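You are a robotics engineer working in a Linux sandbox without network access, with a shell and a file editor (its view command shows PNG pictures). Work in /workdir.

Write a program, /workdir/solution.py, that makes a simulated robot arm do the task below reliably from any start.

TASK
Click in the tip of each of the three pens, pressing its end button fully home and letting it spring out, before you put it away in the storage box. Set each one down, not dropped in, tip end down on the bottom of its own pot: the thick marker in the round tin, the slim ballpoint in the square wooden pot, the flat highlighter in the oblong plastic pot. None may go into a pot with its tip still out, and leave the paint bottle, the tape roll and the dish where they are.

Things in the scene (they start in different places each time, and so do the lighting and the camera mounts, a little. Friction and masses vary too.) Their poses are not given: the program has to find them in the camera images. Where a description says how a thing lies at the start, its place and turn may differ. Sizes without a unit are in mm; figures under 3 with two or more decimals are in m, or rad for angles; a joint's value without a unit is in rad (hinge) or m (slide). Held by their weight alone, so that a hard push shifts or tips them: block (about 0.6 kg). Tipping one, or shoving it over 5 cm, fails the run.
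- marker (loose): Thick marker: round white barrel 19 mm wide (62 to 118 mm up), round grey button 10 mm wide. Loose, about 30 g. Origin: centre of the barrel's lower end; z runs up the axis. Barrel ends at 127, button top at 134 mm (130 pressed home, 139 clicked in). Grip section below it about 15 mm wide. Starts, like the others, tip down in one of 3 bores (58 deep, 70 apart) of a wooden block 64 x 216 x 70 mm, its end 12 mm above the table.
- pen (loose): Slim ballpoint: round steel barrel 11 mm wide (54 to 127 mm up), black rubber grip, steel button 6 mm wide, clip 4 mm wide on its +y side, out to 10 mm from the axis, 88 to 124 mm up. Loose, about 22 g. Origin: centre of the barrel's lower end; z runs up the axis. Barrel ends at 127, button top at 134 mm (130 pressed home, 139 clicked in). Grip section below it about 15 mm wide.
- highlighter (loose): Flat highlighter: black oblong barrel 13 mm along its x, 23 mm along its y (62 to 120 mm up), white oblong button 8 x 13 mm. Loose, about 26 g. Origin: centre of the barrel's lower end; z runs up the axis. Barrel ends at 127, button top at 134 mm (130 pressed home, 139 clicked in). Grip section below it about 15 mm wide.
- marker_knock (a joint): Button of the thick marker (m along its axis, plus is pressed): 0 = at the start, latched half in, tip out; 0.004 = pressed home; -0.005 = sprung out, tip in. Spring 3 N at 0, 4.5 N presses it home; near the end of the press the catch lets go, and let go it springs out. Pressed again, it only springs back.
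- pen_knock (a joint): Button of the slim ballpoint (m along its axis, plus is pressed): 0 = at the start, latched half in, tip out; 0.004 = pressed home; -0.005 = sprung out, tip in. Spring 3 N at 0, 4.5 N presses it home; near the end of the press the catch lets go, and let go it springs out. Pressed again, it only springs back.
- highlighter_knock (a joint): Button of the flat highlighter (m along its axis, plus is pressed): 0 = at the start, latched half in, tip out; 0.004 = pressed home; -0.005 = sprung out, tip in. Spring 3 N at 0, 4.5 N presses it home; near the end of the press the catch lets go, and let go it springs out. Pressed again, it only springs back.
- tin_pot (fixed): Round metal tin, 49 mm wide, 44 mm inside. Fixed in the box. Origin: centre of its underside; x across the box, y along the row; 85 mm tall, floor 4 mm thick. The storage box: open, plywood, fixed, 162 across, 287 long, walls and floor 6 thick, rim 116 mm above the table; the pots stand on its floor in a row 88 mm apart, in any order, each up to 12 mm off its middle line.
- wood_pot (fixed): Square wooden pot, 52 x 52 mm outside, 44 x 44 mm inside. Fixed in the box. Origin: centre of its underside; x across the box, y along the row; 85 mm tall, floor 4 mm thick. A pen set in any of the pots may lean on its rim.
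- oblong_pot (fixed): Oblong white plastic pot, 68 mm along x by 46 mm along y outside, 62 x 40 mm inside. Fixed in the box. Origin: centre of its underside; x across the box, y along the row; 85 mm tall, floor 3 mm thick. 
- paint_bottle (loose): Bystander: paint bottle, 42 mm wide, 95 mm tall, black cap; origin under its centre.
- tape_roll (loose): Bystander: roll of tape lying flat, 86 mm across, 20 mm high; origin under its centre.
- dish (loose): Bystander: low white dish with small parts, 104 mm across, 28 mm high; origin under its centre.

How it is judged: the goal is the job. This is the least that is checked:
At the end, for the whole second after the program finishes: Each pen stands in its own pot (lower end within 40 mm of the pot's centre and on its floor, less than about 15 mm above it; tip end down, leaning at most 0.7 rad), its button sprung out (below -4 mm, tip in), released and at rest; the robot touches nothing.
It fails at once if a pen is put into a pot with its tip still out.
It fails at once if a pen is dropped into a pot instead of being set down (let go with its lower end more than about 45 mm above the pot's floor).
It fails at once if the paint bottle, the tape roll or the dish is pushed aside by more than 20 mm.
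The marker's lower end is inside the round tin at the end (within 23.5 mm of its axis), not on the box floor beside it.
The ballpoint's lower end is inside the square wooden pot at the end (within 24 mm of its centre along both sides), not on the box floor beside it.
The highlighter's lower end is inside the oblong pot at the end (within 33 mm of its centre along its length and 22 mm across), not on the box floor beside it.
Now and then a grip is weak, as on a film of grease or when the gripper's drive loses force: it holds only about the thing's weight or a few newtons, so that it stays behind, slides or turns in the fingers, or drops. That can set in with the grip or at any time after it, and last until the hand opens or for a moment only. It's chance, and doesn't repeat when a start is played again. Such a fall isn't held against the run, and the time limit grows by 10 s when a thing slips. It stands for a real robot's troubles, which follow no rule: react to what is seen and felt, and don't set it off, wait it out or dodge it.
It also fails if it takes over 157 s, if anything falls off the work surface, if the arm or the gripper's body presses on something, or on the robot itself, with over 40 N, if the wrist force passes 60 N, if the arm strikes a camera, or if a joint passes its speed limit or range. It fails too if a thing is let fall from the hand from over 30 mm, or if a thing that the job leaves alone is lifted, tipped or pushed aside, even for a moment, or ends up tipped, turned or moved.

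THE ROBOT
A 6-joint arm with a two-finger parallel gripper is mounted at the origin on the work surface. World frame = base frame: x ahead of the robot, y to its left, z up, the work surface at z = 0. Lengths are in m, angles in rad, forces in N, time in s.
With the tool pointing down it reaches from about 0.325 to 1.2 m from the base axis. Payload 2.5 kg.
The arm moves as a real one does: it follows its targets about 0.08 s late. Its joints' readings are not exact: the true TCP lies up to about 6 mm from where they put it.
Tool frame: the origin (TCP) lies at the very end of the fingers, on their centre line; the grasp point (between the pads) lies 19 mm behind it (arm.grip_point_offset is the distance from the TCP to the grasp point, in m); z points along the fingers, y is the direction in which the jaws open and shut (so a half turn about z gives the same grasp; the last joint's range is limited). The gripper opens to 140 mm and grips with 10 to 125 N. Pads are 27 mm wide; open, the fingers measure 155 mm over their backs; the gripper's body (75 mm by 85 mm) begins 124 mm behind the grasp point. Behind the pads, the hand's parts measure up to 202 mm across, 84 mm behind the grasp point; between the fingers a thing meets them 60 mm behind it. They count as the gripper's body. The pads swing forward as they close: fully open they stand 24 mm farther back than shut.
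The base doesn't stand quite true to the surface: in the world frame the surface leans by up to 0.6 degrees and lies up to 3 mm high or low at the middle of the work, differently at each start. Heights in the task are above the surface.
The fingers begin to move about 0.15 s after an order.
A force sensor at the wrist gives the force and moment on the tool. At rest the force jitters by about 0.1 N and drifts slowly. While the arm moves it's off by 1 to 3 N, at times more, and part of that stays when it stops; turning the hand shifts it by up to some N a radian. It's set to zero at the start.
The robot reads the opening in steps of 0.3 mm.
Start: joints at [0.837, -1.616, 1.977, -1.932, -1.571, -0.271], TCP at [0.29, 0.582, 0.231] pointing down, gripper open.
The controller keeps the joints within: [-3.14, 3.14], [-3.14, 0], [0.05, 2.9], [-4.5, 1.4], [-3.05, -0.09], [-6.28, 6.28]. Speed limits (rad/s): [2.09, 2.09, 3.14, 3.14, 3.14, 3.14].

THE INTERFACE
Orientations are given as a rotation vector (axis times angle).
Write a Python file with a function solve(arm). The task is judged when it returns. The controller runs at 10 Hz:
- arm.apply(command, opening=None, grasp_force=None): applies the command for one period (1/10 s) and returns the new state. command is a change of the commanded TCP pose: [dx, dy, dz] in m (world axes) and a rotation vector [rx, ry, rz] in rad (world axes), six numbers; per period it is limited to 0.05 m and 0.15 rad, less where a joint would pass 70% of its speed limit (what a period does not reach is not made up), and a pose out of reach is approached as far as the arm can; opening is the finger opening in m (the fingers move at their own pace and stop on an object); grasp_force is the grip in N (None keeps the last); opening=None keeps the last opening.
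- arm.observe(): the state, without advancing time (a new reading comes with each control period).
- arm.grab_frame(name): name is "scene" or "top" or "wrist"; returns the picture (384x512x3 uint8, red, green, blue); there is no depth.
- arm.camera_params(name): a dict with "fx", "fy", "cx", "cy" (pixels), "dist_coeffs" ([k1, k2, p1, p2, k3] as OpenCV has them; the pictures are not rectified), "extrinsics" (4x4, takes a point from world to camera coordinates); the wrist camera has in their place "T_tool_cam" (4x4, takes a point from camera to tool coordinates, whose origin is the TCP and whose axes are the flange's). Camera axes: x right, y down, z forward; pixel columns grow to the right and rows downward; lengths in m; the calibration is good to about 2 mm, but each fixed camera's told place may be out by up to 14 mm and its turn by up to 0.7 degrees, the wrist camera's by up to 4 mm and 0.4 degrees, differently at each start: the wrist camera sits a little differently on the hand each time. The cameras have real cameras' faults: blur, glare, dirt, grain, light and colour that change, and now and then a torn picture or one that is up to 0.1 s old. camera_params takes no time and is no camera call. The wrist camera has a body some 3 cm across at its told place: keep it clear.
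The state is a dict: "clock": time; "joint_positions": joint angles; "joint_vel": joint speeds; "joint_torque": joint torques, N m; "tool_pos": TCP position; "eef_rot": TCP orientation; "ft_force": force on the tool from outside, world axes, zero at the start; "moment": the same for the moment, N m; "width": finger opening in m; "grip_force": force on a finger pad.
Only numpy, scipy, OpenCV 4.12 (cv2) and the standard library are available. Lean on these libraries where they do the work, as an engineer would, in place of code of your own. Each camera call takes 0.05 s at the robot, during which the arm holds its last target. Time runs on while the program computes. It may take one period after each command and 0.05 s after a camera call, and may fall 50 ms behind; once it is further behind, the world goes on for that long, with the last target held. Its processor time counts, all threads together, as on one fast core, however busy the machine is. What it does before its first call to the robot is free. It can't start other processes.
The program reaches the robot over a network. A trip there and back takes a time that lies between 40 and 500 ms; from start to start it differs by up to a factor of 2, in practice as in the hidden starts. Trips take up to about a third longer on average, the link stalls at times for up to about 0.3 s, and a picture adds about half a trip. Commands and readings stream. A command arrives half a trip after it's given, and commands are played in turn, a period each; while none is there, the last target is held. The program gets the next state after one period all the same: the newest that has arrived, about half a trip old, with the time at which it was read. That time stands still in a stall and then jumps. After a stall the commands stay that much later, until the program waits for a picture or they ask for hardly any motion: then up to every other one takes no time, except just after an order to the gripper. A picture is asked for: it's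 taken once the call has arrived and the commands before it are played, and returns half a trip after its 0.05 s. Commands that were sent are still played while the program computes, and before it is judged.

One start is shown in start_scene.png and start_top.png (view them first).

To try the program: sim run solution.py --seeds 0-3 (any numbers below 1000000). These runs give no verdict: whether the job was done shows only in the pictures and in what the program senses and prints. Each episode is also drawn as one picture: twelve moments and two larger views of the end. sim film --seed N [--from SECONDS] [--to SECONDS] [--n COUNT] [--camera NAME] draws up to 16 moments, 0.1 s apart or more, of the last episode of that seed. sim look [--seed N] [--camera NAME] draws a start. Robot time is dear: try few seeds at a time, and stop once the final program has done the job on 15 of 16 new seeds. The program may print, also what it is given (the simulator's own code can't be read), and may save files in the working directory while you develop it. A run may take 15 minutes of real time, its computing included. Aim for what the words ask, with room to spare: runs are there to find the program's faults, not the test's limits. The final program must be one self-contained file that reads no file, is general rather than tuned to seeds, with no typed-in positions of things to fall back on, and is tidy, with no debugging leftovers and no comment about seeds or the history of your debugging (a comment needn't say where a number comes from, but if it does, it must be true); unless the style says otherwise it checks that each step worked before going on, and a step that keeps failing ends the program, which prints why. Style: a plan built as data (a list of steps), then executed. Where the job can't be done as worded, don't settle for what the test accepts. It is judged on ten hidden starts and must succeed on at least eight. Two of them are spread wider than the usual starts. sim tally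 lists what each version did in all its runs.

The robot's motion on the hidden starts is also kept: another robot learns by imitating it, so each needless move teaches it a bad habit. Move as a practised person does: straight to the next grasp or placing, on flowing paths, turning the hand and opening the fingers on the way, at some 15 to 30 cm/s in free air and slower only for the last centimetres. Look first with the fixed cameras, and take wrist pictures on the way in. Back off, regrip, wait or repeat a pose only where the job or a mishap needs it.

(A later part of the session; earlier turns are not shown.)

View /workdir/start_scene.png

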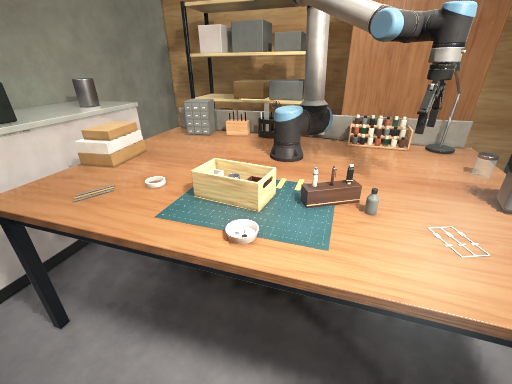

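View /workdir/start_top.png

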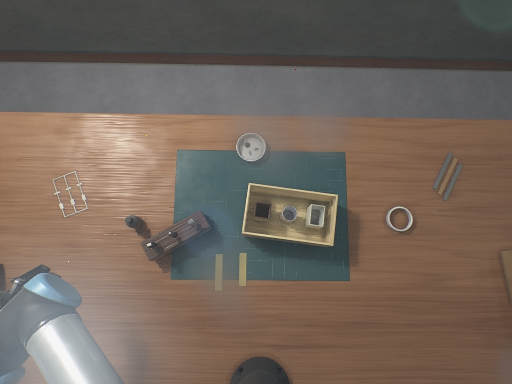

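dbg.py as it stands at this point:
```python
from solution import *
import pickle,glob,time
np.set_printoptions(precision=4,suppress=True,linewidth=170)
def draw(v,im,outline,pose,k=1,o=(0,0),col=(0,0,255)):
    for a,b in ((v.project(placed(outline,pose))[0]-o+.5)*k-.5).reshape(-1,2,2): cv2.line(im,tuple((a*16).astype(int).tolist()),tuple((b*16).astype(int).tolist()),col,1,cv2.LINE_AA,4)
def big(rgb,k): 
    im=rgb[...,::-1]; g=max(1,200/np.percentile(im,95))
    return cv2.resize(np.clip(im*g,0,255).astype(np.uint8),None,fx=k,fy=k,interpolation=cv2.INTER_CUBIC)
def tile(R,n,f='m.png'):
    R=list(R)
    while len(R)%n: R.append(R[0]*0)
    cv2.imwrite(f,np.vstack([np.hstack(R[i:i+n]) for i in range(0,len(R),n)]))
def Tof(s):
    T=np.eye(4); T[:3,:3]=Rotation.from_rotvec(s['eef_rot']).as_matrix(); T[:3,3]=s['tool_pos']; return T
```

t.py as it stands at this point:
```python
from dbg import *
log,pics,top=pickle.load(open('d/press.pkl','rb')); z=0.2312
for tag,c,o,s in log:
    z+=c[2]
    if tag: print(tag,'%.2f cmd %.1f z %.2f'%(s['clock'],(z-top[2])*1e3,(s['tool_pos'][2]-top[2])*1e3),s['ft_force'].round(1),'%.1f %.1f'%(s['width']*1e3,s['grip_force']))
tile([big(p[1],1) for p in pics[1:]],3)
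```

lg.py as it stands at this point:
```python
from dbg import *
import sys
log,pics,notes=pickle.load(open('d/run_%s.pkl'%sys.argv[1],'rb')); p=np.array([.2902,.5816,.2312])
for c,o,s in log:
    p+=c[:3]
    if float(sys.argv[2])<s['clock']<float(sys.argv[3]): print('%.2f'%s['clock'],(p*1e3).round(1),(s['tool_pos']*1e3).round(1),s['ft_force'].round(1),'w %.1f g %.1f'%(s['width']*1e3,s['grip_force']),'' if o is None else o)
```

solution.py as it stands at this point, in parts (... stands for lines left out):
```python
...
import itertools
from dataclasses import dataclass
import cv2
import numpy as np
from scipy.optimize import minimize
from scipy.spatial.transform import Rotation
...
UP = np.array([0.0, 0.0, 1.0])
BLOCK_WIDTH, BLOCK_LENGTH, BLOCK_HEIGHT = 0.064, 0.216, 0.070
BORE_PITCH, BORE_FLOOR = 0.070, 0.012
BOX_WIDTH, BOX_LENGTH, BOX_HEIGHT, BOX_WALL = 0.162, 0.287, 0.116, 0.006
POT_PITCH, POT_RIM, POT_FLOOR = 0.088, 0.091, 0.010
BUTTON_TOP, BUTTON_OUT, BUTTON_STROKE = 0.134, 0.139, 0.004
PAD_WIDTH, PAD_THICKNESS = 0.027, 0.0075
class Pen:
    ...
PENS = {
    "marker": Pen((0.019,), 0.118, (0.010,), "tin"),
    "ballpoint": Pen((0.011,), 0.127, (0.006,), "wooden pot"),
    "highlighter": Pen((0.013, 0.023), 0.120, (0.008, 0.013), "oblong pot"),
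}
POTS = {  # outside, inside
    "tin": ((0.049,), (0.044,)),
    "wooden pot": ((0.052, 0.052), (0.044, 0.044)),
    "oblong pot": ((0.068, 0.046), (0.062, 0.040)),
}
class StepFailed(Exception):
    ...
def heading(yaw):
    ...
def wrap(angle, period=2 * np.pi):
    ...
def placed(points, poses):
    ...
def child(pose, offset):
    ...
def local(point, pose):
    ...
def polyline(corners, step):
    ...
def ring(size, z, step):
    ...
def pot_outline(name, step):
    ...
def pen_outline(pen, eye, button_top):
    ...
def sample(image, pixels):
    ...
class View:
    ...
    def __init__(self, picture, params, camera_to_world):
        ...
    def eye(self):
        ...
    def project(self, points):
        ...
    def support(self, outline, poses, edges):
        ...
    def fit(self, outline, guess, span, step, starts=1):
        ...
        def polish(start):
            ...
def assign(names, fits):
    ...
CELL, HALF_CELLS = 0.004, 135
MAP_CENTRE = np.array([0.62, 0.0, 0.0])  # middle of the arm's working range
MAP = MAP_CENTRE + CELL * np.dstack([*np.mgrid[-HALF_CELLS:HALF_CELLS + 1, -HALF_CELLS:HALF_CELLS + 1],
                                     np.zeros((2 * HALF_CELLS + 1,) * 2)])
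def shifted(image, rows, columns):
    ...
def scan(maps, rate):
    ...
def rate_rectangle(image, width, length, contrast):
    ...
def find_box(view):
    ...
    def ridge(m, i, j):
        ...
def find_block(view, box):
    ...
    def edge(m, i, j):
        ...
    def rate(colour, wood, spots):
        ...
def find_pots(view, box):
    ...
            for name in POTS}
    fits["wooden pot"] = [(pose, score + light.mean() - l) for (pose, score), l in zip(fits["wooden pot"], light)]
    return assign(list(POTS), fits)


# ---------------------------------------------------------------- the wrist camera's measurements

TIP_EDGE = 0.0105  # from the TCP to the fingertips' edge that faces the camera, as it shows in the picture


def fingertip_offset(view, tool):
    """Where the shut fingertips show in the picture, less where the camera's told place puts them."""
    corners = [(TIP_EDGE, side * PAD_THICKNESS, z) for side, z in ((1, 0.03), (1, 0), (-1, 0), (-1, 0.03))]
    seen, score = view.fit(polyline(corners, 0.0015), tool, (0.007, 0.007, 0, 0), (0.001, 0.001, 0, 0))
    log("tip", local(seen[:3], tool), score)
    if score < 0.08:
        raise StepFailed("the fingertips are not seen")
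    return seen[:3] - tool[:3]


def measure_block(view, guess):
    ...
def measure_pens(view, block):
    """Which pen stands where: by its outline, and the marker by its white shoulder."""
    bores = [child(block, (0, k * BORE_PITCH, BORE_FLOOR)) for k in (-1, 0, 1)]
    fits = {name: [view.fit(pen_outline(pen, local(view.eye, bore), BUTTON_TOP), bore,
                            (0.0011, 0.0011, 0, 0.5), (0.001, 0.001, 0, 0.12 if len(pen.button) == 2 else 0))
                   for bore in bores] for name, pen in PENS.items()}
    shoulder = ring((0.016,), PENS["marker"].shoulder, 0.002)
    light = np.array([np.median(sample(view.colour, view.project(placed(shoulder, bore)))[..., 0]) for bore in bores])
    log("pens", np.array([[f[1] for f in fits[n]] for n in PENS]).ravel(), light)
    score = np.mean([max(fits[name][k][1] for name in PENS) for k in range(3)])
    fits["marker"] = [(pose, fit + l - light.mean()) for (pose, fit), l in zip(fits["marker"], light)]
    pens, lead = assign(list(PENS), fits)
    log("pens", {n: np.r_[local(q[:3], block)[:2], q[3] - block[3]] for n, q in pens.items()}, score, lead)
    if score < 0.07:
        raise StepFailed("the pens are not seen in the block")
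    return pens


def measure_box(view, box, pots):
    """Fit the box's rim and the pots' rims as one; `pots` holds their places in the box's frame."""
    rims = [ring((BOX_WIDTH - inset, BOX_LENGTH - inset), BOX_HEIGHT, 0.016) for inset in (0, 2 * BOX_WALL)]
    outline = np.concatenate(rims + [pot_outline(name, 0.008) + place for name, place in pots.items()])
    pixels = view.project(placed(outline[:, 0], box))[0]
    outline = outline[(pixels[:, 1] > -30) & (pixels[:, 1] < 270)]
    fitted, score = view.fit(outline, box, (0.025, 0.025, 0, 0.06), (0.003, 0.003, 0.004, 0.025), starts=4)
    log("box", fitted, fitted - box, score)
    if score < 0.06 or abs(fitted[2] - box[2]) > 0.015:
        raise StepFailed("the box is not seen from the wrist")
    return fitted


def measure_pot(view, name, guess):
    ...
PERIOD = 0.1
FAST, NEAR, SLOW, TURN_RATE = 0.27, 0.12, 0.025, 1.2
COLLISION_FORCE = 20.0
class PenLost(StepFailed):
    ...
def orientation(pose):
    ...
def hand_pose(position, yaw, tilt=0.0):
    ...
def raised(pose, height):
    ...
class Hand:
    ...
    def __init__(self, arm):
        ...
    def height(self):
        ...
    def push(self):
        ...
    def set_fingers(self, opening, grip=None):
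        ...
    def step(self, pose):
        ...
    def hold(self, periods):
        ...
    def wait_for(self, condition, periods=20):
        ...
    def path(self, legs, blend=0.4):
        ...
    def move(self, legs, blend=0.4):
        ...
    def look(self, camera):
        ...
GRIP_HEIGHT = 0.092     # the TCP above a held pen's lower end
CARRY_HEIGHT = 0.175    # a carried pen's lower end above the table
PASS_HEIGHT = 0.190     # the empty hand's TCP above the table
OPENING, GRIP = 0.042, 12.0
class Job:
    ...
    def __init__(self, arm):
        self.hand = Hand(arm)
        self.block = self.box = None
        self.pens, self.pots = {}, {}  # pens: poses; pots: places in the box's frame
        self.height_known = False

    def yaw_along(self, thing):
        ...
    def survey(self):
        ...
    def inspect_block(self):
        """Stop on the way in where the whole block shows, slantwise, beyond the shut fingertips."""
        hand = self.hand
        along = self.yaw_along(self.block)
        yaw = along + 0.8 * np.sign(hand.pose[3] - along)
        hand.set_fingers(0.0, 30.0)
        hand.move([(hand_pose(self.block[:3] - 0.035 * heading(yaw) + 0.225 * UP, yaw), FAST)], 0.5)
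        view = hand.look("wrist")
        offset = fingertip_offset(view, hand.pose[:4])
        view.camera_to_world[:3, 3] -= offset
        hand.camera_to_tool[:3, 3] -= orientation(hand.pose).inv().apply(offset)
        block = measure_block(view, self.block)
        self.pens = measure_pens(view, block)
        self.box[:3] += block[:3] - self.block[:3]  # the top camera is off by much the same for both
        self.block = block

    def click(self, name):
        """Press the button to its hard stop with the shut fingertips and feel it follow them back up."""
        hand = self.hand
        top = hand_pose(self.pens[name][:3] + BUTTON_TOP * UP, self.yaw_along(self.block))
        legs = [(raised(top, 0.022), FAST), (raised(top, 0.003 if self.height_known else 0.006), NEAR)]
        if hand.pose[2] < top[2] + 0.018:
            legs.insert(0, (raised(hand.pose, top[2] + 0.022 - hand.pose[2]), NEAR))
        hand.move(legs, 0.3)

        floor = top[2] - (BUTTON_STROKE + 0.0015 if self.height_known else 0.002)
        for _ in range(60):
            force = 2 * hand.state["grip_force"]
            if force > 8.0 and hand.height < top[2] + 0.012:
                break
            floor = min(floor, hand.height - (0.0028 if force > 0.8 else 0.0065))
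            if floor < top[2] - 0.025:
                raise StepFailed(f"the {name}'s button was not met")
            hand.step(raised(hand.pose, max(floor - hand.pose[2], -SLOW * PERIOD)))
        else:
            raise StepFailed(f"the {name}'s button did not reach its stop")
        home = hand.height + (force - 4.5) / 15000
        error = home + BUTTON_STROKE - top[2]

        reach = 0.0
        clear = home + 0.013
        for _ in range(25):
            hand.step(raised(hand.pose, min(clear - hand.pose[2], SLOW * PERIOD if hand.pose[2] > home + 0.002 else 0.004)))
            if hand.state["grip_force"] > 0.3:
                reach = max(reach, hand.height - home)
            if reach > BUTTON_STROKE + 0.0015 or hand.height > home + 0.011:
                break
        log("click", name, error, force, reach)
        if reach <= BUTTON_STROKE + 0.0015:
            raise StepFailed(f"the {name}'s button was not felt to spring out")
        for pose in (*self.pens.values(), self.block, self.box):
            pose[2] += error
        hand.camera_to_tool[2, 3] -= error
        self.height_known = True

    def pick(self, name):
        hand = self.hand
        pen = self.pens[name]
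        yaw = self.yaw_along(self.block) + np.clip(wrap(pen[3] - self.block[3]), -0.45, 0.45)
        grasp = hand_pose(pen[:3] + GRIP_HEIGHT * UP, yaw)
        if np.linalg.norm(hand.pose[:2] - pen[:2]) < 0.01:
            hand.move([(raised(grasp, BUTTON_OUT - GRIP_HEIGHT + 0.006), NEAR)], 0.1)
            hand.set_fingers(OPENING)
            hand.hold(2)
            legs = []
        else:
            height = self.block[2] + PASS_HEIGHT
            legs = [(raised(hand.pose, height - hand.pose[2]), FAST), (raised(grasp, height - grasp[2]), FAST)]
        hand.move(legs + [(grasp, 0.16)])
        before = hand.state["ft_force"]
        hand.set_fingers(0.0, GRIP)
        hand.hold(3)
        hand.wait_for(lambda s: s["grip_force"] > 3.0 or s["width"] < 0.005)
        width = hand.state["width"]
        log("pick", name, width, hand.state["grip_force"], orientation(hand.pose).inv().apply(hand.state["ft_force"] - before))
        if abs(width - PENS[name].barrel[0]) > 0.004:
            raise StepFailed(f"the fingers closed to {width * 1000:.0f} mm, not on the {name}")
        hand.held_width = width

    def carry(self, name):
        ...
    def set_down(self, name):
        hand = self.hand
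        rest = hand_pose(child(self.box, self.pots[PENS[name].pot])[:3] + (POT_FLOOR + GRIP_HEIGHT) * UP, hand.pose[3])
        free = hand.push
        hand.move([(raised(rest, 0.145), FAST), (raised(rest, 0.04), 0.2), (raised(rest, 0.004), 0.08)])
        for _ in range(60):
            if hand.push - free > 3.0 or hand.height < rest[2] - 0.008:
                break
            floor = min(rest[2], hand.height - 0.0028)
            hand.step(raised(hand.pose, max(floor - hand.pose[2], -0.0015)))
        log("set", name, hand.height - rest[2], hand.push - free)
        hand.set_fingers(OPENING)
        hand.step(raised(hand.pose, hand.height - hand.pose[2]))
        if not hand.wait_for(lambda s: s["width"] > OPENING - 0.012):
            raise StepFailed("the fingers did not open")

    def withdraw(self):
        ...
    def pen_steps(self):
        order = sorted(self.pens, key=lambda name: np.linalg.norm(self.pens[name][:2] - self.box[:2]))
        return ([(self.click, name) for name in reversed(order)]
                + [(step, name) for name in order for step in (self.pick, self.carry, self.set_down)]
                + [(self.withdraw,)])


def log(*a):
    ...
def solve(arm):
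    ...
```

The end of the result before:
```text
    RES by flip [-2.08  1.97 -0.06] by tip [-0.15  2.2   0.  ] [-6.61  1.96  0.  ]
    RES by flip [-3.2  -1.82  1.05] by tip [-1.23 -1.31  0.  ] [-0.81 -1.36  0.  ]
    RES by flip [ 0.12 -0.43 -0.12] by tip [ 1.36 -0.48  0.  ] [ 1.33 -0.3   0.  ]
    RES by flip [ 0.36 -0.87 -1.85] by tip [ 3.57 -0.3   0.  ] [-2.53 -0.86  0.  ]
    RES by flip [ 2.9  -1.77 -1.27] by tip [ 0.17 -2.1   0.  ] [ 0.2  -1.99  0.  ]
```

```bash
cd /workdir; cat > t.py <<'E'
from dbg import *
I=[]
for f in sorted(glob.glob('d/ex*')):
    D=pickle.load(open(f,'rb')); I+=[(w[0],D['wrist_p']) for w in D['w'][2:4]]
for f in sorted(glob.glob('d/run*')):
    I+=[(p[1],p[2]) for p in pickle.load(open(f,'rb'))[1][1:2]]
I+=[(p[1],p[2]) for p in pickle.load(open('d/press.pkl','rb'))[1][1:3]]
T=np.diag([1,-1,-1,1.]); R=[]
for rgb,p in I:
    v=View(rgb,p,T@p['T_tool_cam'])
    c=[(TIP_EDGE, side * PAD_THICKNESS, z) for side, z in ((1, 0.025), (1, 0), (-1, 0), (-1, 0.025))]
    o=np.concatenate([polyline(c[:2],.002),polyline(c[1:3],.0006),polyline(c[2:],.002)])
    q,sc=v.fit(o,np.zeros(4),(.007,.007,0,0),(.001,.001,0,0),starts=3); print(q*1e3,sc)
    im=big(rgb[185:265,225:315],4); draw(v,im,o,q,4,(225,185)); R.append(im)
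tile(R,4)
E
python3 t.py
```

View /workdir/m.png

```text
[-0.1737  2.2771  0.      0.    ] 0.3370019931533246
[-0.1708  2.1046  0.      0.    ] 0.30798017161794955
[-0.8073 -1.4791  0.      0.    ] 0.24705263596056248
[-0.8182 -1.4598  0.      0.    ] 0.24555486032825974
[-0.8133 -1.2176  0.      0.    ] 0.25475824122175694
[-0.8149 -1.2586  0.      0.    ] 0.2546335475670804
[ 2.3269 -0.0244  0.      0.    ] 0.13874770114000146
[-0.1641  2.2773  0.      0.    ] 0.3597096124008921
[-0.186  -1.3979  0.      0.    ] 0.21943187046941107
[-0.8152 -1.2651  0.      0.    ] 0.22763334518251901
[-0.1782  2.2224  0.      0.    ] 0.3629545021435744
[-0.1849  2.1611  0.      0.    ] 0.2666886308380502
```

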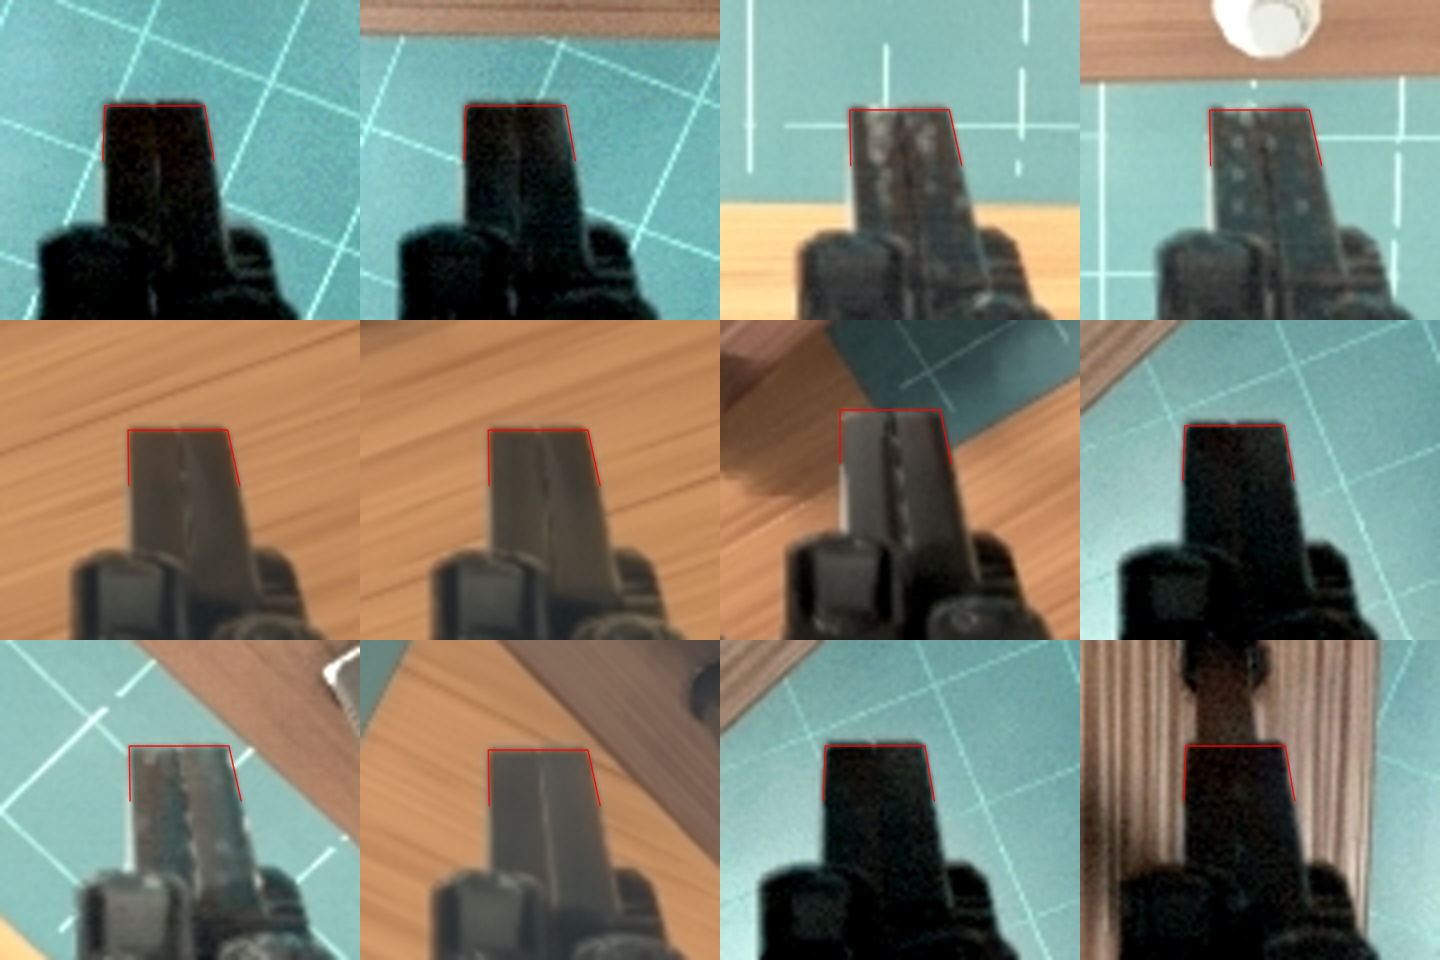

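```bash
cd /workdir; python3 - <<'E'
s=open('p2.py').read()
s=s.replace("TIP_EDGE = 0.0105","TIP_EDGE = 0.013")
s=s.replace('''((1, 0.03), (1, 0), (-1, 0), (-1, 0.03))]
    seen, score = view.fit(polyline(corners, 0.0015), tool, (0.007, 0.007, 0, 0), (0.001, 0.001, 0, 0))''','''((1, 0.025), (1, 0), (-1, 0), (-1, 0.025))]
    outline = np.concatenate([polyline(corners[:2], 0.002), polyline(corners[1:3], 0.0006), polyline(corners[2:], 0.002)])
    seen, score = view.fit(outline, tool, (0.007, 0.007, 0, 0), (0.001, 0.001, 0, 0), starts=3)''')
s=s.replace('''        raise StepFailed("the pens are not seen in the block")
    return pens
''','''        raise StepFailed("the pens are not seen in the block")
    seats = {}
    for name, pose in pens.items():
        seats[name] = np.array([0, round(local(pose[:3], block)[1] / BORE_PITCH) * BORE_PITCH, BORE_FLOOR])
    shift = np.median([local(pens[name][:3], block) - seat for name, seat in seats.items()], 0)
    return child(block, shift), seats, wrap(pens["highlighter"][3] - block[3])


def align_block(view, block):
    """Correct the block's sideways place and turn from a picture taken along its row."""
    sides = np.concatenate([polyline([(x, -0.1, BLOCK_HEIGHT), (x, 0.1, BLOCK_HEIGHT)], 0.004)
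                            for x in (-BLOCK_WIDTH / 2, BLOCK_WIDTH / 2)])
    rows = view.project(placed(sides[:, 0], block))[0, :, 1]
    fitted, score = view.fit(sides[(rows > 5) & (rows < 230)], block, (0.0051, 0.0051, 0, 0), (0.001, 0.001, 0, 0), starts=2)
    shift = local(fitted[:3], block)[0]
    log("align", shift, score)
    return child(block, (shift, 0, 0)) if score > 0.08 and abs(shift) < 0.006 else block
''')
s=s.replace('''        self.pens = measure_pens(view, block)
''','''        block, self.seats, self.highlighter_turn = measure_pens(view, block)
''').replace('''self.pens, self.pots = {}, {}  # pens: poses; pots: places in the box's frame''','''self.seats, self.pots = {}, {}  # places in the frames of the block and the box
        self.highlighter_turn = 0.0''')
a=s.index("    def click("); b=s.index("    def pick(")
s=s[:a]+'''    def click(self, name):
        """Press the button to its hard stop with the shut fingertips and feel it follow them back up."""
        hand = self.hand
        top = hand_pose(child(self.block, self.seats[name])[:3] + BUTTON_TOP * UP, self.yaw_along(self.block))
        legs = [(raised(top, 0.022), FAST), (raised(top, 0.004 if self.height_known else 0.007), NEAR)]
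        if hand.pose[2] < top[2] + 0.018:
            legs.insert(0, (raised(hand.pose, top[2] + 0.022 - hand.pose[2]), NEAR))
        hand.move(legs, 0.3)

        floor = top[2] - (BUTTON_STROKE + 0.0012 if self.height_known else 0.002)
        for _ in range(80):
            before, force = hand.state, 2 * hand.state["grip_force"]
            floor = min(floor, hand.height - (0.0018 if force > 0.8 else 0.006))
            if floor < top[2] - 0.025:
                raise StepFailed(f"the {name}'s button was not met")
            hand.step(raised(hand.pose, max(floor - hand.pose[2], -SLOW * PERIOD)))
            elapsed = hand.state["clock"] - before["clock"]
            if min(force, 2 * hand.state["grip_force"]) > 6.5 and before["tool_pos"][2] - hand.height < 0.008 * elapsed:
                break
        else:
            raise StepFailed(f"the {name}'s button did not reach its stop")
        home = hand.height + (2 * hand.state["grip_force"] - 4.5) / 15000
        error = home + BUTTON_STROKE - top[2]

        hand.move([(raised(hand.pose, home + 0.0065 - hand.pose[2]), 0.04)], 0.1)
        view = None if self.height_known else hand.look("wrist")
        sprung = hand.wait_for(lambda s: s["tool_pos"][2] > home + 0.0052 and s["grip_force"] > 0.3)
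        log("click", name, error, force, hand.height - home, hand.state["grip_force"])
        if not sprung:
            raise StepFailed(f"the {name}'s button was not felt to spring out")
        self.block[2] += error
        self.box[2] += error
        if view:
            view.camera_to_world[2, 3] += error
            hand.camera_to_tool[2, 3] -= error
            self.block = align_block(view, self.block)
        self.height_known = True

'''+s[b:]
s=s.replace('''        pen = self.pens[name]
        yaw = self.yaw_along(self.block) + np.clip(wrap(pen[3] - self.block[3]), -0.45, 0.45)''','''        pen = child(self.block, self.seats[name])
        yaw = self.yaw_along(self.block) + (self.highlighter_turn if name == "highlighter" else 0.0)''')
s=s.replace('''            hand.move([(raised(grasp, BUTTON_OUT - GRIP_HEIGHT + 0.006), NEAR)], 0.1)
            hand.set_fingers(OPENING)
            hand.hold(2)
''','''            hand.set_fingers(OPENING)
            hand.move([(raised(grasp, BUTTON_OUT - GRIP_HEIGHT + 0.004), 0.06)], 0.2)
''')
s=s.replace("sorted(self.pens, key=lambda name: np.linalg.norm(self.pens[name][:2] - self.box[:2]))","sorted(PENS, key=lambda name: child(self.block, self.seats[name])[:3] @ -heading(self.yaw_along(self.block)))")
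open('p2.py','w').write(s)
E
cat p1.py p2.py > solution.py; cat solution.py rec.py > dev.py; sim run dev.py --seeds 2-5
```

```text
seed 2: ran (11.73 s, 0.48 s of it while the program computed)
  peaks (forces smoothed over 0.04 s; joint_speed as a share of its limit): {'wrist_N': 16.21, 'joint_speed': 0.4}
  printed:
    0.6 survey [ 0.4541 -0.3036  0.     -0.3142] [ 0.5674  0.2983  0.     -0.2618] {'tin': array([0.0076, 0.    , 0.    ]), 'wooden pot': array([ 0.0075, -0.088 ,  0.    ]), 'oblong pot': array([-0.0084,  0.088 ,  0.    ])} 0.2766
    5.0 tip [-0.0033 -0.0012  0.    ] 0.2286
    5.1 block [ 0.4517 -0.3102  0.0008 -0.3578] [-0.0023 -0.0066  0.0008 -0.0437] 0.1342
    5.1 pens [0.0915 0.2    0.1977 0.1862 0.0929 0.0786 0.1052 0.1104 0.2442] [0.7332 0.9388 0.7059]
    5.1 pens {'marker': array([-0.001,  0.   ,  0.   ]), 'ballpoint': array([-0.0014, -0.0697,  0.    ]), 'highlighter': array([-0.0014,  0.0696, -0.1003])} 0.2101 0.2466
    10.2 click ballpoint -0.0021 9.0642 0.0065 0.0
    Traceback (most recent call last):
      File "/workdir/dev.py", line 602, in solve
        try: _solve(r)
             ~~~~~~^^^
      File "/workdir/dev.py", line 584, in solve
        step(*args)
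        ~~~~^^^^^^^
      File "/workdir/dev.py", line 506, in click
        raise StepFailed(f"the {name}'s button was not felt to spring out")
    program.StepFailed: the ballpoint's button was not felt to spring out
    
    key 0.0366
seed 3: ran (11.37 s, 0.45 s of it while the program computed)
  peaks (forces smoothed over 0.04 s; joint_speed as a share of its limit): {'wrist_N': 17.51, 'joint_speed': 0.43}
  printed:
    0.5 survey [0.4388 0.2559 0.     0.2094] [ 0.5286 -0.2954  0.     -0.2094] {'tin': array([0.0033, 0.    , 0.    ]), 'wooden pot': array([-0.0108,  0.088 ,  0.    ]), 'oblong pot': array([-0.0022, -0.088 ,  0.    ])} 0.221
    2.8 tip [-0.0002 -0.      0.    ] 0.1389
    2.9 block [0.4422 0.2652 0.0017 0.1667] [ 0.0034  0.0093  0.0017 -0.0427] 0.1881
    2.9 pens [0.2185 0.2192 0.1304 0.0973 0.1051 0.1398 0.1141 0.2668 0.113 ] [0.9573 0.7789 0.6772]
    2.9 pens {'marker': array([-0.0008, -0.0701,  0.    ]), 'ballpoint': array([-0.0008,  0.0693,  0.    ]), 'highlighter': array([-0.0007, -0.0009, -0.2529])} 0.2084 0.1886
    5.8 click ballpoint -0.0026 18.5369 0.0067 1.218
    5.8 align -0.0004 0.1964
    9.9 click highlighter -0.0002 8.2103 0.0065 0.0
    Traceback (most recent call last):
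      File "/workdir/dev.py", line 602, in solve
        try: _solve(r)
             ~~~~~~^^^
      File "/workdir/dev.py", line 584, in solve
        step(*args)
        ~~~~^^^^^^^
      File "/workdir/dev.py", line 506, in click
        raise StepFailed(f"the {name}'s button was not felt to spring out")
    program.StepFailed: the highlighter's button was not felt to spring out
    
    key -0.0119
seed 4: ran (41.36 s, 0.72 s of it while the program computed)
  peaks (forces smoothed over 0.04 s; joint_speed as a share of its limit): {'wrist_N': 19.61, 'joint_speed': 0.41}
  printed:
    0.5 survey [ 0.6793 -0.0867  0.     -0.1047] [ 0.5686  0.2585  0.     -0.2094] {'tin': array([-0.0024,  0.088 ,  0.    ]), 'wooden pot': array([0.0017, 0.    , 0.    ]), 'oblong pot': array([ 0.007, -0.088,  0.   ])} 0.2594
    4.5 tip [ 0.0011 -0.0003  0.    ] 0.2763
    4.5 block [ 0.6989 -0.0961  0.0025 -0.1842] [ 0.0196 -0.0094  0.0025 -0.0795] 0.2085
    4.6 pens [0.1393 0.1808 0.1566 0.1601 0.0678 0.1891 0.2615 0.0973 0.1093] [0.7018 0.9534 0.6327]
    4.6 pens {'marker': array([-0.    ,  0.0005,  0.    ]), 'ballpoint': array([-0.0003,  0.0694,  0.    ]), 'highlighter': array([-0.    , -0.0702,  0.104 ])} 0.2105 0.1812
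    7.2 click highlighter 0.0036 11.3553 0.0068 1.2058
    7.2 align 0.0007 0.2116
    9.5 click marker -0.0002 7.4171 0.0063 1.2151
    11.8 click ballpoint -0.0003 7.3985 0.0068 1.2111
    13.3 pick ballpoint 0.0101 15.3141 [ 0.4845 -0.4239 -1.4334]
    16.0 box [ 0.5784  0.2536  0.007  -0.2076] [-0.0098  0.0047  0.0015  0.0018] 0.1478
    16.0 pot wooden pot [-0.0013 -0.0001  0.    ] 0.1823
    18.5 set ballpoint -0.0019 10.4282
    22.1 pick marker 0.018 14.287 [ 0.0463  0.4342 -1.6553]
    25.3 box [ 0.5783  0.2537  0.007  -0.2009] [-0.0001  0.0001  0.      0.0067] 0.1302
    25.3 pot tin [-0.001  -0.0003  0.    ] 0.1892
    27.7 set marker -0.002 11.6974
    31.8 pick highlighter 0.0123 16.3747 [ 0.3987  0.0449 -0.6031]
    34.8 box [ 0.5794  0.253   0.0066 -0.2045] [ 0.0011 -0.0007 -0.0004 -0.0036] 0.2115
    34.8 pot oblong pot [-0.0029  0.      0.    ] 0.2394
    38.1 set highlighter -0.0086 0.9501
    key 0.0212
seed 5: ran (43.27 s, 0.77 s of it while the program computed)
  peaks (forces smoothed over 0.04 s; joint_speed as a share of its limit): {'wrist_N': 21.09, 'joint_speed': 0.41}
  printed:
    0.5 survey [ 0.4217  0.2793  0.     -0.2094] [ 0.6551 -0.2025  0.     -0.3142] {'tin': array([ 0.0137, -0.088 ,  0.    ]), 'wooden pot': array([0.0092, 0.088 , 0.    ]), 'oblong pot': array([0.0113, 0.    , 0.    ])} 0.1957
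    3.3 tip [ 0.003  -0.0015  0.    ] 0.356
    3.4 block [ 0.4194  0.2829  0.0032 -0.1998] [-0.0024  0.0036  0.0032  0.0096] 0.236
    3.4 pens [0.1276 0.2854 0.1208 0.099  0.1088 0.0898 0.1049 0.3093 0.1115] [0.556  0.6323 0.9224]
    3.4 pens {'marker': array([-0.0006,  0.0685,  0.    ]), 'ballpoint': array([-0.0008, -0.0717,  0.    ]), 'highlighter': array([-0.0001, -0.0014,  0.0244])} 0.1859 0.1946
    6.0 click marker 0.003 6.9761 0.0067 1.0498
    6.0 align -0.0003 0.2615
    8.6 click highlighter -0.0025 8.1172 0.0064 1.2071
    11.1 click ballpoint -0.0011 7.7108 0.0064 1.2251
    12.6 pick ballpoint 0.0101 15.1081 [ 0.4884 -0.5586 -1.1991]
    15.9 box [ 0.6608 -0.2037  0.0021 -0.292 ] [ 0.0089 -0.0035 -0.0005  0.0221] 0.2769
    15.9 pot wooden pot [0.0002 0.0001 0.    ] 0.2448
    18.3 set ballpoint -0.0012 7.6971
    22.2 pick highlighter 0.0123 16.5225 [-0.4264  0.5787 -1.1987]
    25.9 box [ 0.66   -0.2034  0.0022 -0.3193] [-0.0008  0.0004  0.0001 -0.0273] 0.2059
    25.9 pot oblong pot [-0.0002 -0.      0.    ] 0.3288
    28.5 set highlighter -0.0039 9.3244
    32.9 pick marker 0.018 14.3484 [ 0.0878  0.0087 -0.9017]
    37.1 box [ 0.6634 -0.2053  0.0027 -0.297 ] [ 0.0034 -0.0019  0.0004  0.0223] 0.1971
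    37.1 pot tin [-0.0045  0.0002  0.    ] 0.2723
    40.0 set marker -0.0049 11.2746
    key 0.0056
seed 2 drawn, picture: /workdir/pics/film_19_2.png
seed 3 drawn, picture: /workdir/pics/film_19_3.png
seed 4 drawn, picture: /workdir/pics/film_19_4.png
seed 5 drawn, picture: /workdir/pics/film_19_5.png
4 run
```

```bash
cd /workdir; python3 lg.py 0.0366 6.6 9; echo; python3 lg.py -0.0119 6.6 8.8; echo; python3 lg.py 0.0212 31.3 40
```

View /workdir/pics/film_19_4.png

```text
6.65 [ 425.9 -375.3  144.8] [ 425.9 -375.3  149.9] [-0.1 -0.2 -0.2] w 0.0 g 0.0 
6.75 [ 425.9 -375.3  143.9] [ 425.9 -375.2  147.4] [ 0.6  0.1 -0.1] w 0.0 g 0.0 
6.84 [ 425.9 -375.3  141.4] [ 425.9 -375.2  145.6] [ 0.4 -0.1  0.1] w 0.0 g 0.0 
6.94 [ 425.9 -375.3  139.6] [ 426.  -375.4  144.5] [0.2 0.  3.2] w 0.0 g 1.5 
7.05 [ 425.9 -375.3  139.6] [ 426.1 -375.6  142.9] [-0.1 -0.1  7.4] w 0.0 g 3.7 
7.15 [ 425.9 -375.3  139.6] [ 426.4 -376.1  141.4] [ 0.3 -0.3 16.2] w 0.0 g 8.0 
7.22 [ 425.9 -375.3  139.6] [ 426.6 -376.4  141. ] [ 0.9 -1.8  7.3] w 0.0 g 2.0 
7.35 [ 425.9 -375.3  139.2] [ 426.3 -375.9  140.4] [-0.3 -0.1  9.2] w 0.0 g 4.5 
7.44 [ 425.9 -375.3  138.6] [ 426.3 -375.9  140.4] [-0.3 -0.2  9.1] w 0.0 g 4.5 
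7.55 [ 425.9 -375.3  140.6] [ 426.3 -376.   140.3] [-0.3 -0.2 11. ] w 0.0 g 5.4 
7.62 [ 425.9 -375.3  144.6] [ 426.4 -376.1  140.1] [-0.2 -0.4 13.5] w 0.0 g 6.6 
7.72 [ 425.9 -375.3  147.2] [ 426.4 -376.1  140.4] [-0.1 -0.5  6.8] w 0.0 g 3.6 
7.85 [ 425.9 -375.3  147.2] [ 425.9 -375.2  143. ] [-0.5 -0.3 -0.4] w 0.0 g 0.0 
7.92 [ 425.9 -375.3  147.2] [ 425.9 -375.3  145.2] [ 0.  -0.5  0.1] w 0.0 g 0.0 
8.33 [ 425.9 -375.3  147.2] [ 425.9 -375.2  147.2] [ 0.1 -0.3 -0.1] w 0.0 g 0.0 
8.45 [ 425.9 -375.3  147.2] [ 425.9 -375.2  147.2] [ 0.1 -0.2  0. ] w 0.0 g 0.0 
8.53 [ 425.9 -375.3  147.2] [ 425.9 -375.2  147.2] [ 0.  -0.1  0.1] w 0.0 g 0.0 
8.65 [ 425.9 -375.3  147.2] [ 425.9 -375.2  147.2] [ 0.2 -0.2  0. ] w 0.0 g 0.0 
8.75 [ 425.9 -375.3  147.2] [ 425.9 -375.2  147.2] [ 0.1 -0.2  0. ] w 0.0 g 0.0 
8.85 [ 425.9 -375.3  147.2] [ 425.9 -375.2  147.2] [ 0.2 -0.2  0. ] w 0.0 g 0.0 
8.95 [ 425.9 -375.3  147.2] [ 425.9 -375.2  147.2] [ 0.2 -0.2  0. ] w 0.0 g 0.0 

6.67 [441.1 264.3 149.1] [441.  265.8 155.7] [ 0.1 -1.6 -0.5] w -0.0 g 0.0 
6.78 [441.1 264.3 146.6] [441.1 264.3 150.4] [-0.1 -0.7 -1.2] w -0.0 g 0.0 
6.88 [441.1 264.3 144.1] [441.1 264.3 148.7] [-0.4 -0.5 -0.4] w -0.0 g 0.0 
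6.98 [441.1 264.3 141.6] [441.2 264.3 146.4] [-0.2 -0.4 -0.3] w -0.0 g 0.0 
7.08 [441.1 264.3 139.9] [441.3 264.4 144.1] [-0.1 -0.7  3.1] w -0.0 g 1.6 
7.18 [441.1 264.3 139.9] [441.8 264.5 142.2] [-0.2 -0.5 12.2] w 0.0 g 6.4 
7.28 [441.1 264.3 139.9] [442.4 264.6 141.3] [-0.  -0.8 17.2] w 0.0 g 8.9 
7.32 [441.1 264.3 139.5] [442.2 264.5 141. ] [-0.5 -0.5  3. ] w -0.0 g 1.9 
7.48 [441.1 264.3 139.2] [441.8 264.5 140.6] [-0.4 -0.6  7.7] w 0.0 g 4.1 
7.58 [441.1 264.3 138.8] [441.9 264.5 140.5] [-0.3 -0.6  9.6] w 0.0 g 5.0 
7.67 [441.1 264.3 140.8] [442.1 264.5 140.4] [-0.2 -0.5 12.2] w 0.0 g 6.2 
7.78 [441.1 264.3 144.8] [442.3 264.6 140.2] [-0.3 -0.7 14.8] w 0.0 g 7.7 
7.88 [441.1 264.3 147.4] [441.9 264.5 140.7] [-0.1 -0.6  4. ] w -0.0 g 2.1 
7.98 [441.1 264.3 147.4] [441.1 264.3 142.8] [-0.6 -0.5 -0.7] w -0.0 g 0.0 
8.07 [441.1 264.3 147.4] [441.2 264.4 145.9] [-0.1 -0.7 -0.2] w -0.0 g 0.0 
8.16 [441.1 264.3 147.4] [441.3 264.4 147.4] [-0.4 -0.7 -0.3] w -0.0 g 0.0 
8.28 [441.1 264.3 147.4] [441.2 264.4 147.4] [-0.3 -0.5 -0.6] w -0.0 g 0.0 
8.38 [441.1 264.3 147.4] [441.2 264.3 147.4] [-0.4 -0.8 -0.6] w -0.0 g 0.0 
8.48 [441.1 264.3 147.4] [441.2 264.4 147.4] [-0.3 -0.7 -0.7] w -0.0 g 0.0 
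8.57 [441.1 264.3 147.4] [441.2 264.3 147.4] [-0.3 -0.8 -0.7] w -0.0 g 0.0 
8.68 [441.1 264.3 147.4] [441.1 264.3 147.4] [-0.3 -0.7 -0.8] w -0.0 g 0.0 
8.76 [441.1 264.3 147.4] [441.1 264.3 147.4] [-0.3 -0.7 -0.7] w -0.0 g 0.0 

31.31 [ 686.7 -165.2  109.5] [ 686.5 -165.1  117.1] [ 0.1 -0.6 -0.3] w 42.0 g 0.0 
31.42 [ 686.7 -165.2  109.5] [ 686.5 -165.1  111.2] [ 0.4 -0.1 -1. ] w 42.0 g 0.0 0.0
31.51 [ 686.7 -165.2  109.5] [ 686.5 -165.1  109.6] [-0.  -0.3 -0.1] w 42.0 g 0.0 
31.62 [ 686.7 -165.2  109.5] [ 686.6 -165.1  109.4] [ 0.3 -0.3  0.1] w 41.2 g 0.0 
31.72 [ 686.7 -165.2  109.5] [ 686.7 -165.2  109.5] [ 0.1 -0.2  0.1] w 17.5 g 0.0 
31.80 [ 686.7 -165.2  109.5] [ 686.7 -165.2  109.6] [ 0.2 -0.2  0.3] w 12.3 g 16.4 
31.92 [ 686.7 -165.2  111. ] [ 686.7 -165.2  109.6] [ 0.2 -0.3  0.6] w 12.3 g 16.4 
32.01 [ 686.7 -165.2  115. ] [ 686.7 -165.2  109.6] [ 0.2 -0.3 -0.7] w 12.8 g 7.7 
32.12 [ 686.7 -165.2  123.7] [ 686.6 -165.1  110.9] [-0.4 -0.3 -1.5] w 12.8 g 4.3 
32.21 [ 686.7 -165.2  137.6] [ 686.5 -165.1  114.3] [ 0.4 -0.  -1.6] w 12.8 g 4.2 
32.32 [ 686.7 -165.2  156.6] [ 686.4 -165.1  123. ] [ 0.7  0.1 -1.7] w 12.8 g 4.2 
32.40 [ 686.7 -165.2  179.9] [ 686.5 -165.1  133.8] [ 0.8 -0.  -1.4] w 12.8 g 4.2 
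32.51 [ 686.7 -165.2  206. ] [ 686.5 -165.1  153.2] [-0.7 -0.1 -2. ] w 12.8 g 4.2 
32.62 [ 685.4 -162.3  229.9] [ 686.6 -165.1  177.8] [-0.9 -0.4 -0.8] w 12.8 g 4.2 
32.72 [ 682.  -154.8  248.7] [ 686.7 -164.9  203.4] [ 1.2 -0.5  0.7] w 12.8 g 4.2 
32.79 [ 676.6 -142.6  262.3] [ 686.  -163.3  221.8] [ 0.6 -0.1  1.2] w 12.8 g 4.2 
32.90 [ 669.  -125.6  270.7] [ 683.1 -156.8  244. ] [ 0.1 -1.9  0.4] w 12.8 g 4.3 
33.01 [ 659.4 -104.   274. ] [ 677.7 -144.6  260. ] [ 0.5 -2.   0.4] w 12.8 g 4.3 
33.12 [648.4 -79.3 274. ] [ 669.8 -126.9  269.9] [ 0.8 -1.4  0.6] w 12.8 g 4.2 
33.19 [637.4 -54.7 274. ] [ 662.9 -111.3  273.1] [ 0.4 -0.3 -0.2] w 12.8 g 4.2 
33.30 [626.4 -30.  274. ] [651.4 -85.6 274.2] [ 1.2 -0.7  0.7] w 12.8 g 4.2 
33.40 [615.4  -5.4 274. ] [640.3 -60.9 274.1] [ 0.2 -0.3 -1.2] w 12.8 g 4.2 
33.52 [604.4  19.3 274. ] [627.5 -32.1 274.1] [-0.1  0.2 -1. ] w 12.8 g 4.2 
33.62 [593.4  44.  274. ] [616.5  -7.4 274.1] [-0.6  0.1 -0.2] w 12.8 g 4.2 
33.69 [582.6  68.1 274. ] [608.2  11.1 274.1] [ 0.5 -0.3  1. ] w 12.8 g 4.2 
33.81 [573.6  88.3 274. ] [595.4  39.8 274.1] [-0.1  0.8 -0.6] w 12.8 g 4.2 
33.84 [566.8 103.7 274. ] [591.9  48.  274.1] [ 1.4  1.1 -0.5] w 12.8 g 4.2 
33.84 [562.  114.5 274. ] [591.9  48.  274.1] [ 1.4  1.1 -0.5] w 12.8 g 4.2 
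34.12 [559.3 120.5 274. ] [573.5  88.6 274.1] [ 0.3  0.3 -0.4] w 12.8 g 4.2 
34.21 [558.6 122.  274. ] [572.5  91.1 274. ] [ 1.7 -2.8 -0.8] w 12.8 g 4.2 
34.31 [558.6 122.  274. ] [566.7 104.  274. ] [ 0.2  0.  -0.6] w 12.8 g 4.2 
34.42 [558.6 122.  274. ] [561.6 115.2 274. ] [-0.6  0.3 -0.6] w 12.8 g 4.2 
34.92 [559.2 125.4 272.4] [558.6 122.  274. ] [ 0.3 -0.1 -0.4] w 12.8 g 4.2 
35.02 [560.6 134.5 268.1] [558.8 122.6 273.8] [ 0.3 -0.7  0.1] w 12.8 g 4.2 
35.10 [562.2 145.  259.5] [559.1 124.9 272.7] [ 0.1 -1.7  0.4] w 12.8 g 4.2 
35.22 [563.9 155.5 246.1] [560.5 133.4 268.5] [ 0.4 -1.   0.7] w 12.8 g 4.2 
35.31 [565.1 163.7 229.1] [562.  142.3 261.8] [ 0.1 -0.6  0.1] w 12.8 g 4.2 
35.42 [565.5 166.1 210. ] [563.9 154.4 247.2] [-0.2  0.8  0.6] w 12.8 g 4.2 
35.52 [565.5 166.1 190. ] [565.2 162.5 230.6] [0.5 0.9 0.1] w 12.8 g 4.2 
35.62 [565.5 166.1 171.5] [565.6 165.8 211.7] [0.9 0.9 0.3] w 12.8 g 4.2 
35.73 [565.5 166.1 155.9] [565.6 166.2 191.8] [ 0.2  0.5 -1.1] w 12.8 g 4.2 
35.82 [565.5 166.1 143.1] [565.5 166.1 174.7] [ 0.9 -0.4 -1.2] w 12.8 g 4.2 
35.92 [565.5 166.1 133.2] [565.4 166.1 157.3] [ 0.8 -0.6 -1.3] w 12.8 g 4.2 
36.02 [565.5 166.1 125.4] [565.4 166.1 145.2] [ 0.5 -1.1 -0.8] w 12.8 g 4.2 
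36.12 [565.5 166.1 119.4] [565.4 166.1 134.9] [-0.1  0.5 -1.1] w 12.8 g 4.2 
36.22 [565.5 166.1 115.3] [565.3 166.1 126.8] [ 0.4  0.3 -1.2] w 12.8 g 4.2 
36.33 [565.5 166.1 113. ] [565.4 166.1 120.4] [ 0.2  0.2 -0.5] w 12.8 g 4.2 
36.42 [565.5 166.1 112.6] [565.4 166.1 116.3] [ 0.4 -0.2 -0.5] w 12.8 g 4.2 
36.52 [565.5 166.1 111.1] [565.4 166.1 113.5] [ 0.1  0.  -0.9] w 12.8 g 4.2 
36.62 [565.5 166.1 109.6] [565.4 166.1 112.6] [ 0.4 -0.   0.1] w 12.8 g 4.2 
36.73 [565.5 166.1 108.6] [565.5 166.1 111.4] [ 0.4  0.1 -0.5] w 12.8 g 4.2 
36.83 [565.5 166.1 108.6] [565.5 166.1 109.9] [ 0.3  0.1 -0.4] w 12.8 g 4.2 
36.92 [565.5 166.1 107.1] [565.5 166.1 108.9] [ 0.5  0.2 -0.5] w 12.8 g 4.2 
37.02 [565.5 166.1 106.1] [565.5 166.1 108.5] [ 0.5  0.1 -0.1] w 12.8 g 4.2 
37.12 [565.5 166.1 105.7] [565.5 166.1 107.4] [ 0.3 -0.4 -1. ] w 12.8 g 4.2 
37.23 [565.5 166.1 104.6] [565.5 166.1 106.3] [ 0.3  0.  -0.3] w 12.8 g 4.3 
37.27 [565.5 166.1 103.5] [565.5 166.1 106. ] [0.1 0.1 0.2] w 12.8 g 4.3 
37.27 [565.5 166.1 103.2] [565.5 166.1 106. ] [0.1 0.1 0.2] w 12.8 g 4.3 
37.52 [565.5 166.1 103.2] [565.5 166.1 104.6] [ 0.3 -0.   0.1] w 12.8 g 4.5 
37.62 [565.5 166.1 101.8] [565.6 166.1 104.4] [0.3 0.1 0.4] w 12.8 g 4.5 
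37.71 [565.5 166.1 101.6] [565.6 166.1 103.5] [ 0.4  0.  -0.3] w 12.8 g 4.6 
37.82 [565.5 166.1 100.7] [565.6 166.1 103. ] [ 0.3 -0.1  0.3] w 12.8 g 4.7 
37.92 [565.5 166.1 100.2] [565.5 166.1 101.6] [-0.1 -0.2 -0.1] w 12.8 g 4.3 
38.02 [565.5 166.1  98.8] [565.5 166.1 100.7] [0.1 0.  0.1] w 12.8 g 4.2 
38.12 [565.5 166.1  97.9] [565.6 166.1 100.1] [ 0.  -0.2  0.6] w 12.8 g 4.2 
38.22 [565.5 166.1 100.1] [565.5 166.1  98.9] [ 0.2 -0.4  0.4] w 12.8 g 4.2 0.042
38.32 [565.5 166.1 100.1] [565.4 166.1  98.2] [ 0.2 -0.3 -0.8] w 12.8 g 4.2 
38.42 [565.5 166.1 100.1] [565.5 166.1  99.8] [ 0.8 -0.2  0.4] w 16.9 g 0.0 
38.52 [565.5 166.1 100.1] [565.6 166.1 100.1] [ 0.4 -0.1  0. ] w 39.3 g 0.0 
38.62 [565.5 166.1 102.9] [565.5 166.1 100.1] [ 0.7 -0.2  0. ] w 42.0 g 0.0 
38.71 [565.5 166.1 110.5] [565.4 166.1 100.2] [ 0.5 -0.2 -0.7] w 42.0 g 0.0 
38.83 [565.5 166.1 122.9] [565.3 166.1 103.3] [-0.4 -0.  -1.3] w 42.0 g 0.0 
38.92 [565.5 166.1 140.1] [565.3 166.1 110.8] [-0.  -0.6 -1.6] w 42.0 g 0.0 
39.02 [565.5 166.1 160.1] [565.6 166.1 121. ] [1.2 0.5 1.2] w 42.0 g 0.0 
39.12 [565.5 166.1 179.9] [565.3 166.1 135.5] [ 0.2 -0.1 -1.4] w 42.0 g 0.0 
39.23 [565.5 166.1 196.2] [565.5 166.1 154.7] [-0.3  0.5  0.1] w 42.0 g 0.0 
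39.33 [565.5 166.1 207.8] [565.6 166.1 174.7] [0.2 0.2 0.6] w 42.0 g 0.0 
39.42 [565.5 166.1 214.6] [565.7 166.1 190.8] [-0.3 -0.3  1.4] w 42.0 g 0.0 
39.52 [565.5 166.1 216.6] [565.7 166.1 205. ] [ 0.1 -0.4  1.1] w 42.0 g 0.0 
39.61 [565.5 166.1 216.6] [565.8 166.1 212. ] [ 0.7  0.6 -0.1] w 42.0 g 0.0 
39.72 [565.5 166.1 216.6] [565.7 166.1 216.2] [ 0.6 -0.1  0.3] w 42.0 g 0.0
```

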